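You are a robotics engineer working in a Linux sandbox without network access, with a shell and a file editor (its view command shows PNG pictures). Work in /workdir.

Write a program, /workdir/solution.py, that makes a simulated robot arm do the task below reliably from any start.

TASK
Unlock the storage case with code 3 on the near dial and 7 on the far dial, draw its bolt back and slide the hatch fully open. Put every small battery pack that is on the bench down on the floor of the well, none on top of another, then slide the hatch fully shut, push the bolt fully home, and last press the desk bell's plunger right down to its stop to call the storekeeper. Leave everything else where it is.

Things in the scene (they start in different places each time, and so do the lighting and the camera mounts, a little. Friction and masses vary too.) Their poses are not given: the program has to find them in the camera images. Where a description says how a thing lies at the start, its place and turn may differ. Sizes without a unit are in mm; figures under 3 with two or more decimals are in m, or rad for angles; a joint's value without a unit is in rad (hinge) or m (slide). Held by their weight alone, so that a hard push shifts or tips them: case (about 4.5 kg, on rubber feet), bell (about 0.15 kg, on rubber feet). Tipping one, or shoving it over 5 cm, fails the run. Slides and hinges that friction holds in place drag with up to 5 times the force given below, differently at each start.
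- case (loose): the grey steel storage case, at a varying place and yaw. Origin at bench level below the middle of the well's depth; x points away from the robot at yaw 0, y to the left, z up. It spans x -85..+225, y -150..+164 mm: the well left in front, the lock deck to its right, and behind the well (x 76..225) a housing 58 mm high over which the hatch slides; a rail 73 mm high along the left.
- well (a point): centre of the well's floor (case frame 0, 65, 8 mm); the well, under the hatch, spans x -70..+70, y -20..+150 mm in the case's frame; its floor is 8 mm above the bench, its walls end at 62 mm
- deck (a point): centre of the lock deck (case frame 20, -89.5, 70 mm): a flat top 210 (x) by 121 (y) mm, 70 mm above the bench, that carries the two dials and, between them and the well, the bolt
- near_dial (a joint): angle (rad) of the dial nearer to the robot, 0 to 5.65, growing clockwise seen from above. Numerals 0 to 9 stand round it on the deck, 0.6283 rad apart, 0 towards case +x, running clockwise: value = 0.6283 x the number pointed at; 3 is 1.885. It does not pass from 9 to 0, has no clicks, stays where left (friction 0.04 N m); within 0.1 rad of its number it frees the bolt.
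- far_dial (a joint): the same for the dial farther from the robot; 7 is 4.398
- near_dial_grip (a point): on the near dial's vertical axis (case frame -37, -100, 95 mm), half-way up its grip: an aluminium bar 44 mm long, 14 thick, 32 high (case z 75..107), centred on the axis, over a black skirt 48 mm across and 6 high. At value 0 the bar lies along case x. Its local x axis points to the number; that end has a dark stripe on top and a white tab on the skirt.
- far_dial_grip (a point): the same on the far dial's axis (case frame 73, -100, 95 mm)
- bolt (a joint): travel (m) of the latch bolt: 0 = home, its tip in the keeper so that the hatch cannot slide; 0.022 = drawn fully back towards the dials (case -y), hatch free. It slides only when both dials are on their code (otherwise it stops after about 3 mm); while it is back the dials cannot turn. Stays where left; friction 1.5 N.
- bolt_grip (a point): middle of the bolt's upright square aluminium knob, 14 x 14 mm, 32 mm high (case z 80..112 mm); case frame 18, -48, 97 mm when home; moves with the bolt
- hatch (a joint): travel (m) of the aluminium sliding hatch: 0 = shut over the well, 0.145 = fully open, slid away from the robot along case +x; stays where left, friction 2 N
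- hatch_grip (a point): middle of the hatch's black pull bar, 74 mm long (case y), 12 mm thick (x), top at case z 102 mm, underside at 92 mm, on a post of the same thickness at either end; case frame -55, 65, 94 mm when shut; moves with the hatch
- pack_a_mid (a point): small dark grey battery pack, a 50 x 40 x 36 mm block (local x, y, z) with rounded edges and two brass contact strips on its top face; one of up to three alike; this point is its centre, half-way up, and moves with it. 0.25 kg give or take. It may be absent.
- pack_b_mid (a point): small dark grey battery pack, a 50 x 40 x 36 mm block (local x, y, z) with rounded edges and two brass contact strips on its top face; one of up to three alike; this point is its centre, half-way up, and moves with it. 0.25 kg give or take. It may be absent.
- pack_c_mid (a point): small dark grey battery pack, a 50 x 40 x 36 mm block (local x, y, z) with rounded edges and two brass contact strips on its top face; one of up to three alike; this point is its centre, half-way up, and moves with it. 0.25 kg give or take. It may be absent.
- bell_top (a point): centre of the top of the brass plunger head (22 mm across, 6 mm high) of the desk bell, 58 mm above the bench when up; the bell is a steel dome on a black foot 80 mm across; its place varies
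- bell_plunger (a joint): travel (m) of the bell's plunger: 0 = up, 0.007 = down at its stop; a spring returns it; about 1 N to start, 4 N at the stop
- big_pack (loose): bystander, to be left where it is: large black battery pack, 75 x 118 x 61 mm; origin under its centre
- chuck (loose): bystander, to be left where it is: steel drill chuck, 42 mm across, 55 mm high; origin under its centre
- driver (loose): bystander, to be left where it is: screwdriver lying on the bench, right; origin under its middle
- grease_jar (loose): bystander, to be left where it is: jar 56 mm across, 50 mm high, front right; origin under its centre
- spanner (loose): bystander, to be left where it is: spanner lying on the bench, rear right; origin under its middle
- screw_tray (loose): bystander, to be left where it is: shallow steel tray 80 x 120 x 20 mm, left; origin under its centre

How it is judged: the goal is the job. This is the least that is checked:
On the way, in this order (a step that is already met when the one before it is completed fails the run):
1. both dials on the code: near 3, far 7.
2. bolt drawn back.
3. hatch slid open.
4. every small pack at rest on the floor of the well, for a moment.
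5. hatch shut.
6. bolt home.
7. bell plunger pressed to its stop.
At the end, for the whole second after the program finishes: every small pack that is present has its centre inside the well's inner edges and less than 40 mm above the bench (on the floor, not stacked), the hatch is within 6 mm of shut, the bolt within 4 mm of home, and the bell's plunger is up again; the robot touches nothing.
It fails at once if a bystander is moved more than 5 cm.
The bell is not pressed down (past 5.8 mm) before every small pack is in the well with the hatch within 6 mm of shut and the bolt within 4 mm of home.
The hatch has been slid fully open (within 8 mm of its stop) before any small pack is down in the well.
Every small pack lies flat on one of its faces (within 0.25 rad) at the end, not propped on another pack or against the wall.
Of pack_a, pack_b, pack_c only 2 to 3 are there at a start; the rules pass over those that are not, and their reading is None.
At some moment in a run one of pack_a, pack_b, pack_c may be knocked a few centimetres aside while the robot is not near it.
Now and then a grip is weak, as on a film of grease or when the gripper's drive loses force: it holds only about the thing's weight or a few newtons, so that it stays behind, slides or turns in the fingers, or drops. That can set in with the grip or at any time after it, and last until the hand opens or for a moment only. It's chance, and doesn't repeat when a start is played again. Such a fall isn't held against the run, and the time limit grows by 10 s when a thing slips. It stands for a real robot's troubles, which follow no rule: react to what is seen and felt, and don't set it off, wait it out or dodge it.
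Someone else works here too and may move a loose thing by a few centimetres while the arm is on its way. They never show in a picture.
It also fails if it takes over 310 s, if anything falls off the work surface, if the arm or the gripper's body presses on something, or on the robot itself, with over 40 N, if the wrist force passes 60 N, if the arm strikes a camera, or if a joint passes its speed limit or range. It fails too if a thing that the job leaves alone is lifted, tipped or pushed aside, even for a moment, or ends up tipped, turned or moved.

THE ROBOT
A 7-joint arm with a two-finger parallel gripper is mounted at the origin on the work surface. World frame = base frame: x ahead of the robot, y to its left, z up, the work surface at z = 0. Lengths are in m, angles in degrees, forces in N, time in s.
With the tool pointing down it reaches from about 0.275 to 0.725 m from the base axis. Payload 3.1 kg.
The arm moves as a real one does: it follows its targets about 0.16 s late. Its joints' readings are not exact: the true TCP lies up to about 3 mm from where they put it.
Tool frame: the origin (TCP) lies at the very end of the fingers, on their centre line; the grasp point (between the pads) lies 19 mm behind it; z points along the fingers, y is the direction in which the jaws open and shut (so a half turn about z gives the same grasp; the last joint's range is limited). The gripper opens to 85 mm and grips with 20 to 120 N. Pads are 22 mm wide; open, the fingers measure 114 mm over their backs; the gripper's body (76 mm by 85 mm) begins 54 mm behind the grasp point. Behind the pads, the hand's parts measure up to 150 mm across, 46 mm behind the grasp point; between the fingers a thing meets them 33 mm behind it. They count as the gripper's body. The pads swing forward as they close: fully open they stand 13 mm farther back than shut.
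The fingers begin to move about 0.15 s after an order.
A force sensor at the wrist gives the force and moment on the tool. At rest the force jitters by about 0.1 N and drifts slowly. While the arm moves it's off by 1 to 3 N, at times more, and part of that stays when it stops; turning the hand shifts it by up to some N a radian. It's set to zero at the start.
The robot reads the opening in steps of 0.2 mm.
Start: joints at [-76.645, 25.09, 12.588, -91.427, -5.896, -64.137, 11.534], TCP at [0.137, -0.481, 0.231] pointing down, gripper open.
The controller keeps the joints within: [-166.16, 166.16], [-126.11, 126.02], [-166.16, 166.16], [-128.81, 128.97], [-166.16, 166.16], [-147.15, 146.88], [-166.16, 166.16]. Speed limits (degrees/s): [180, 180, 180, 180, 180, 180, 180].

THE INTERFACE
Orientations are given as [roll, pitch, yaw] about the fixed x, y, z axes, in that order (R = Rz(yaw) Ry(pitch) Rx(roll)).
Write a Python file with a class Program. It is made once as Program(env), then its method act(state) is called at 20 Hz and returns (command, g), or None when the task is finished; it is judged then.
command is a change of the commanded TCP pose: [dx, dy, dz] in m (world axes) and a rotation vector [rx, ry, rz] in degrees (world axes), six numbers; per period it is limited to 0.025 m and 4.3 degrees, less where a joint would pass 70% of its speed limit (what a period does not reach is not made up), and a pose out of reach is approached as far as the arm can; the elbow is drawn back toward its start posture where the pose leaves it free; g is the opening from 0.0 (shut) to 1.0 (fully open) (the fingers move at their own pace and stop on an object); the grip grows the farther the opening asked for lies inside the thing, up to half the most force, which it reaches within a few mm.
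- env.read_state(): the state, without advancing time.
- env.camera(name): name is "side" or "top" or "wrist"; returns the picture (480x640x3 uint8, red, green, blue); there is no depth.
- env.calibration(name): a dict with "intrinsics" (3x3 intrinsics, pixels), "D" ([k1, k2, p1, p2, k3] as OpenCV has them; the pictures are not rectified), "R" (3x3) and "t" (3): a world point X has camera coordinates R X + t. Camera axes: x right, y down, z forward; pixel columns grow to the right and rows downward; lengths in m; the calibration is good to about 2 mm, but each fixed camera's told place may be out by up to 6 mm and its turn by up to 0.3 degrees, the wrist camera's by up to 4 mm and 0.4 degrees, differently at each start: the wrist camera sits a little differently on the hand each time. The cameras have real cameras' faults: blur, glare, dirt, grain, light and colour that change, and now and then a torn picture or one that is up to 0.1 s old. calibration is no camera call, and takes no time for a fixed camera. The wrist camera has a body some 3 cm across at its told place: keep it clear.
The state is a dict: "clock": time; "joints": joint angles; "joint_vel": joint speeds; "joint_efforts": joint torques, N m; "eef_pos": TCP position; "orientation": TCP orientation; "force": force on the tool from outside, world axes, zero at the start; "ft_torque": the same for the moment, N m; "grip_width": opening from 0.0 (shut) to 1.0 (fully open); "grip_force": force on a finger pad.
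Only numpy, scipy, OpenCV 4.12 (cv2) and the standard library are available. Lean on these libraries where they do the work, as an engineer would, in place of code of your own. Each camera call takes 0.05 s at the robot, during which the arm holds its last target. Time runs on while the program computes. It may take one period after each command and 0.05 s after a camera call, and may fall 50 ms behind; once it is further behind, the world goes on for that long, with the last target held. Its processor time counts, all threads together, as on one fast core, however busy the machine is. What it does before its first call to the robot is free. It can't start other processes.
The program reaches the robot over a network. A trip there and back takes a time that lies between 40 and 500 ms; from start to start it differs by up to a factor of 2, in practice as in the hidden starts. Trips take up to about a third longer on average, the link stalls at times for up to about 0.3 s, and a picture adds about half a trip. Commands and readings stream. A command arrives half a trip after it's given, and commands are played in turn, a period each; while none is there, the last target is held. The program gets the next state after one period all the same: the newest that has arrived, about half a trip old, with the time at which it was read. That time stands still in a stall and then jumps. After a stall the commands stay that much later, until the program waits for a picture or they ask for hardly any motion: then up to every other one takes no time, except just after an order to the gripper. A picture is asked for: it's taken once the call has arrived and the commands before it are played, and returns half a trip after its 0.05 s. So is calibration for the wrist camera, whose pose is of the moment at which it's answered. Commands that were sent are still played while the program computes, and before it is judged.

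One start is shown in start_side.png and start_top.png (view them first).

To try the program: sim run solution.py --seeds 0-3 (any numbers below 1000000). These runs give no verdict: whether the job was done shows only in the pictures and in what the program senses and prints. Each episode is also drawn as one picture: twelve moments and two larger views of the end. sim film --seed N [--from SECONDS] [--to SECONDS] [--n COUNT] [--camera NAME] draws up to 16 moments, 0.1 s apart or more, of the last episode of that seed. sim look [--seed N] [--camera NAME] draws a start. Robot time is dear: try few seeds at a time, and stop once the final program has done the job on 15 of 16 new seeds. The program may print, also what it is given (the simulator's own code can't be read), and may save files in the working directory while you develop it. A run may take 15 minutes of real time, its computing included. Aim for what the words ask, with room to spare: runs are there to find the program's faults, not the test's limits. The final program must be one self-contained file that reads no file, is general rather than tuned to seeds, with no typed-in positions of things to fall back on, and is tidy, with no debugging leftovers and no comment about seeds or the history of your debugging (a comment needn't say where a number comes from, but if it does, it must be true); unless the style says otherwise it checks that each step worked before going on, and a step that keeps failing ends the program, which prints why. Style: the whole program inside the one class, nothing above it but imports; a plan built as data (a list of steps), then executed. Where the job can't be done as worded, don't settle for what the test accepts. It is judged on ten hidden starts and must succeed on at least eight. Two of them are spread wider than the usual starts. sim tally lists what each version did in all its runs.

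View /workdir/start_side.png

View /workdir/start_top.png

```bash
cd /workdir; ls -la; sim --help; sim run --help; sim look --help; sim film --help; nproc; python3 -c "import cv2,scipy;print(cv2.__version__,scipy.__version__)"
```

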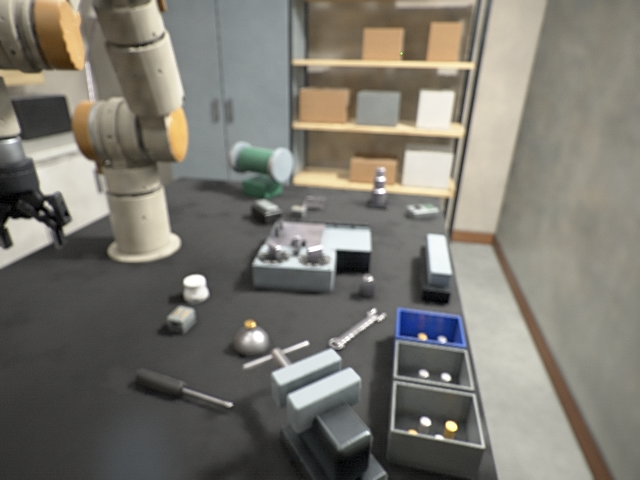

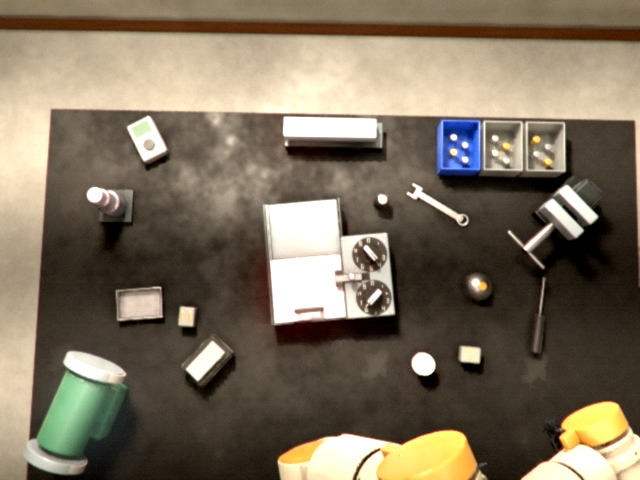

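```text
total 800
drwxr-xr-x  3 agent agent   4096 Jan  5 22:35 .
drwxr-xr-x 23 root  root    4096 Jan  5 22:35 ..
drwxr-xr-x  2 agent agent   4096 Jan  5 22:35 pics
-rw-r--r--  1 agent agent 382696 Jan  1  1970 start_side.png
-rw-r--r--  1 agent agent 420543 Jan  1  1970 start_top.png
usage: sim [-h] {run,look,film,tally} ...

positional arguments:
  {run,look,film,tally}

options:
  -h, --help            show this help message and exit
usage: sim run [-h] [--seeds SEEDS] [--film] program

positional arguments:
  program

options:
  -h, --help     show this help message and exit
  --seeds SEEDS
  --film
usage: sim look [-h] [--seed SEED] [--camera CAMERA]

options:
  -h, --help       show this help message and exit
  --seed SEED
  --camera CAMERA
usage: sim film [-h] [--seed SEED] [--from START] [--to STOP] [--n N]
                [--camera CAMERA]

options:
  -h, --help       show this help message and exit
  --seed SEED
  --from START
  --to STOP
  --n N
  --camera CAMERA
4
4.12.0 1.16.1
```

```bash
cd /workdir; sim tally; for s in 0 1 2 3 4 5 6 7; do sim look --seed $s --camera top; done; sim look --seed 0 --camera wrist; ls pics
```

```text
no runs yet
picture: /workdir/pics/look_1.png
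picture: /workdir/pics/look_2.png
picture: /workdir/pics/look_3.png
picture: /workdir/pics/look_4.png
picture: /workdir/pics/look_5.png
picture: /workdir/pics/look_6.png
picture: /workdir/pics/look_7.png
picture: /workdir/pics/look_8.png
picture: /workdir/pics/look_9.png
look_1.png
look_2.png
look_3.png
look_4.png
look_5.png
look_6.png
look_7.png
look_8.png
look_9.png
```

```bash
cd /workdir; cat > mont.py <<'E'
import cv2,sys,numpy as np
out=sys.argv[1];c=int(sys.argv[2]);ims=[cv2.imread(f) for f in sys.argv[3:]]
h,w=ims[0].shape[:2]
while len(ims)%c: ims.append(np.zeros_like(ims[0]))
cv2.imwrite(out,np.vstack([np.hstack(ims[i:i+c]) for i in range(0,len(ims),c)]))
print(h,w)
E
python3 mont.py m.png 3 pics/look_[1-9].png
```

View /workdir/m.png

```text
480 640
```

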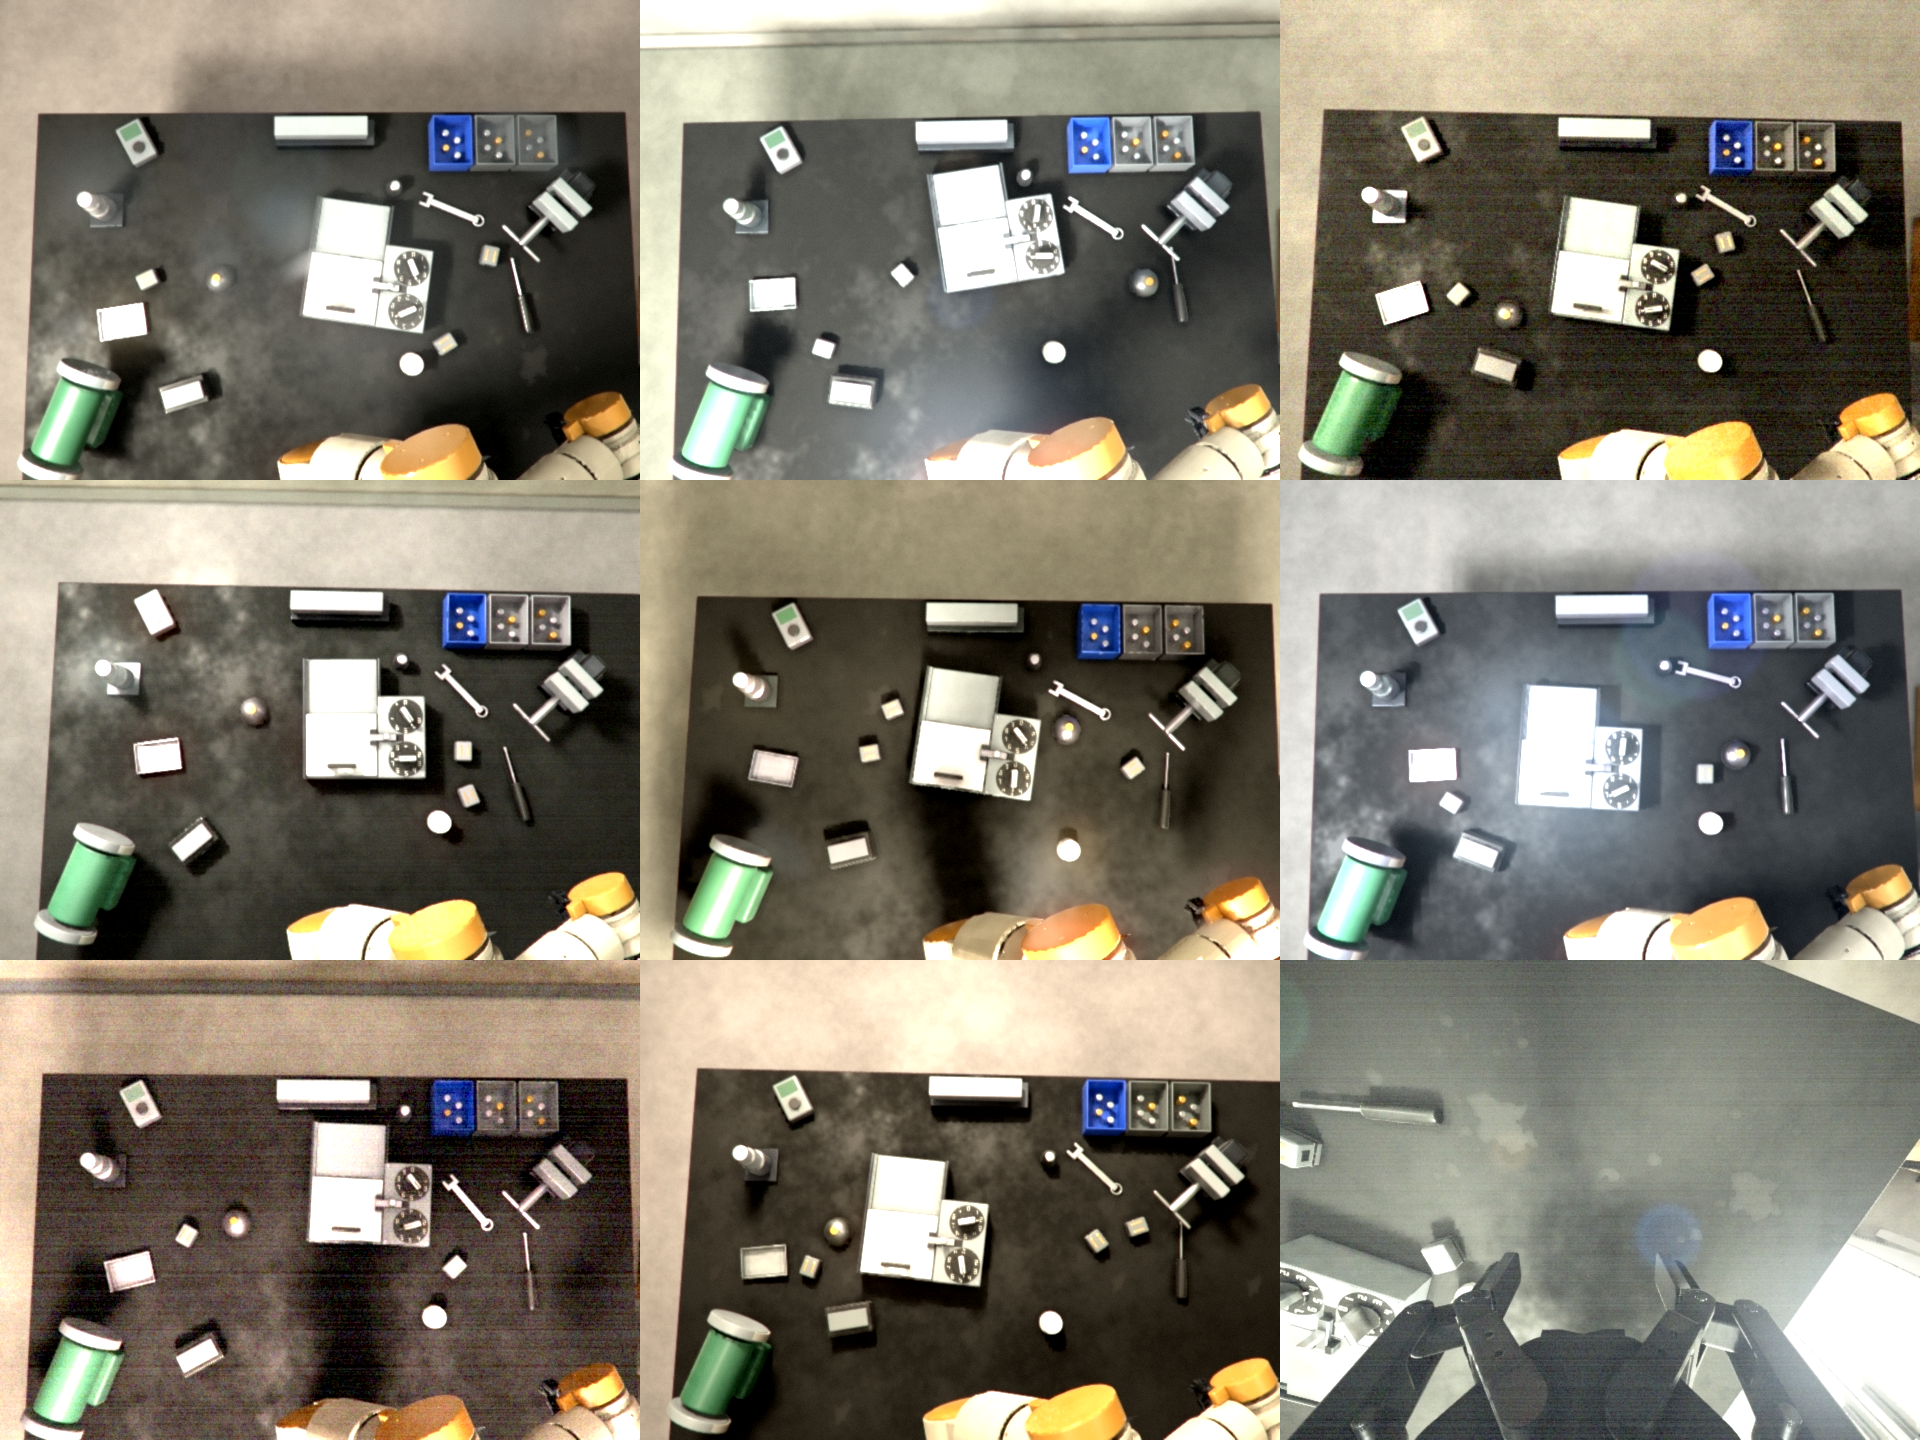

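```bash
cd /workdir; mkdir -p data; cat > p0.py <<'E'
import numpy as np, pickle, time
class Program:
    def __init__(s, env):
        s.env=env
        np.set_printoptions(precision=4,suppress=True)
        print(env.read_state())
        for n in ("top","side","wrist"):
            c=env.calibration(n); print(n,c); R=np.array(c['R']); print('pos',-R.T@np.array(c['t']), env.read_state()['clock'])
        env.camera('wrist'); print(env.read_state()['clock'])
    def act(s,st):
        print(st)
        return None
E
sim run p0.py --seeds 0
```

```text
seed 0: ran (1.68 s)
  peaks (forces smoothed over 0.04 s; joint_speed as a share of its limit): {'wrist_N': 0.42, 'joint_speed': 0.0}
  printed:
    {'clock': 0.0, 'joints': array([-76.6391,  25.5097,  12.641 , -91.7688,  -5.8264, -64.1357,
            11.5342]), 'joint_vel': array([-0.5598, -0.1984, -0.5241,  0.1296, -0.153 ,  0.0553, -0.0012]), 'joint_efforts': array([ -0.0305, -62.4291,  -3.2674,  20.808 ,  -1.8425,  -0.034 ,
             0.0302]), 'eef_pos': array([ 0.1361, -0.477 ,  0.2258]), 'orientation': array([-179.9517,    0.7688,  -74.0888]), 'force': array([0., 0., 0.]), 'ft_torque': array([-0.0043, -0.0028, -0.0064]), 'grip_force': 0.0, 'grip_width': 0.9990632318501169}
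    top {'intrinsics': array([[608.4   ,   0.    , 325.6333],
           [  0.    , 608.4   , 259.5   ],
           [  0.    ,   0.    ,   1.    ]]), 'D': array([-0.0055,  0.    ,  0.    ,  0.    ,  0.    ]), 'R': array([[-0.0073, -1.    ,  0.0011],
           [-0.9951,  0.0072, -0.0984],
           [ 0.0984, -0.0018, -0.9951]]), 't': array([0.0246, 0.5676, 1.5553])}
    pos [0.412  0.0232 1.6036] 0.0
    side {'intrinsics': array([[393.61,   0.  , 317.26],
           [  0.  , 393.09, 241.02],
           [  0.  ,   0.  ,   1.  ]]), 'D': array([-0.0497,  0.0598, -0.0006,  0.0012, -0.021 ]), 'R': array([[ 0.981 ,  0.1936,  0.0096],
           [ 0.0881, -0.4014, -0.9117],
           [-0.1727,  0.8952, -0.4108]]), 't': array([-0.5586,  0.0373,  1.2519])}
    pos [ 0.7609 -0.9976  0.5537] 0.0
    wrist {'intrinsics': array([[232.8198,   0.    , 315.3801],
           [  0.    , 232.5272, 243.5804],
           [  0.    ,   0.    ,   1.    ]]), 'D': array([0., 0., 0., 0., 0.]), 'R': array([[-0.9621, -0.2726, -0.0005],
           [-0.2579,  0.9099,  0.325 ],
           [-0.0881,  0.3128, -0.9457]]), 't': array([-0.0062,  0.4281,  0.5347])}
    pos [ 0.1515 -0.5585  0.3666] 0.0667
    0.3167
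    {'clock': 0.3167, 'joints': array([-76.6427,  25.5062,  12.636 , -91.7663,  -5.8282, -64.1348,
            11.5338]), 'joint_vel': array([-0.1833, -0.0702, -0.1288,  0.0845, -0.0002,  0.0141,  0.0025]), 'joint_efforts': array([ -0.0205, -62.4454,  -3.2691,  20.8424,  -1.8624,  -0.0213,
             0.0344]), 'eef_pos': array([ 0.1361, -0.477 ,  0.2258]), 'orientation': array([-179.9551,    0.7618,  -74.0959]), 'force': array([-0.26  , -0.2302,  0.1394]), 'ft_torque': array([ 0.0003,  0.0319, -0.0029]), 'grip_force': 0.0, 'grip_width': 0.9990632318501169}
1 run
```

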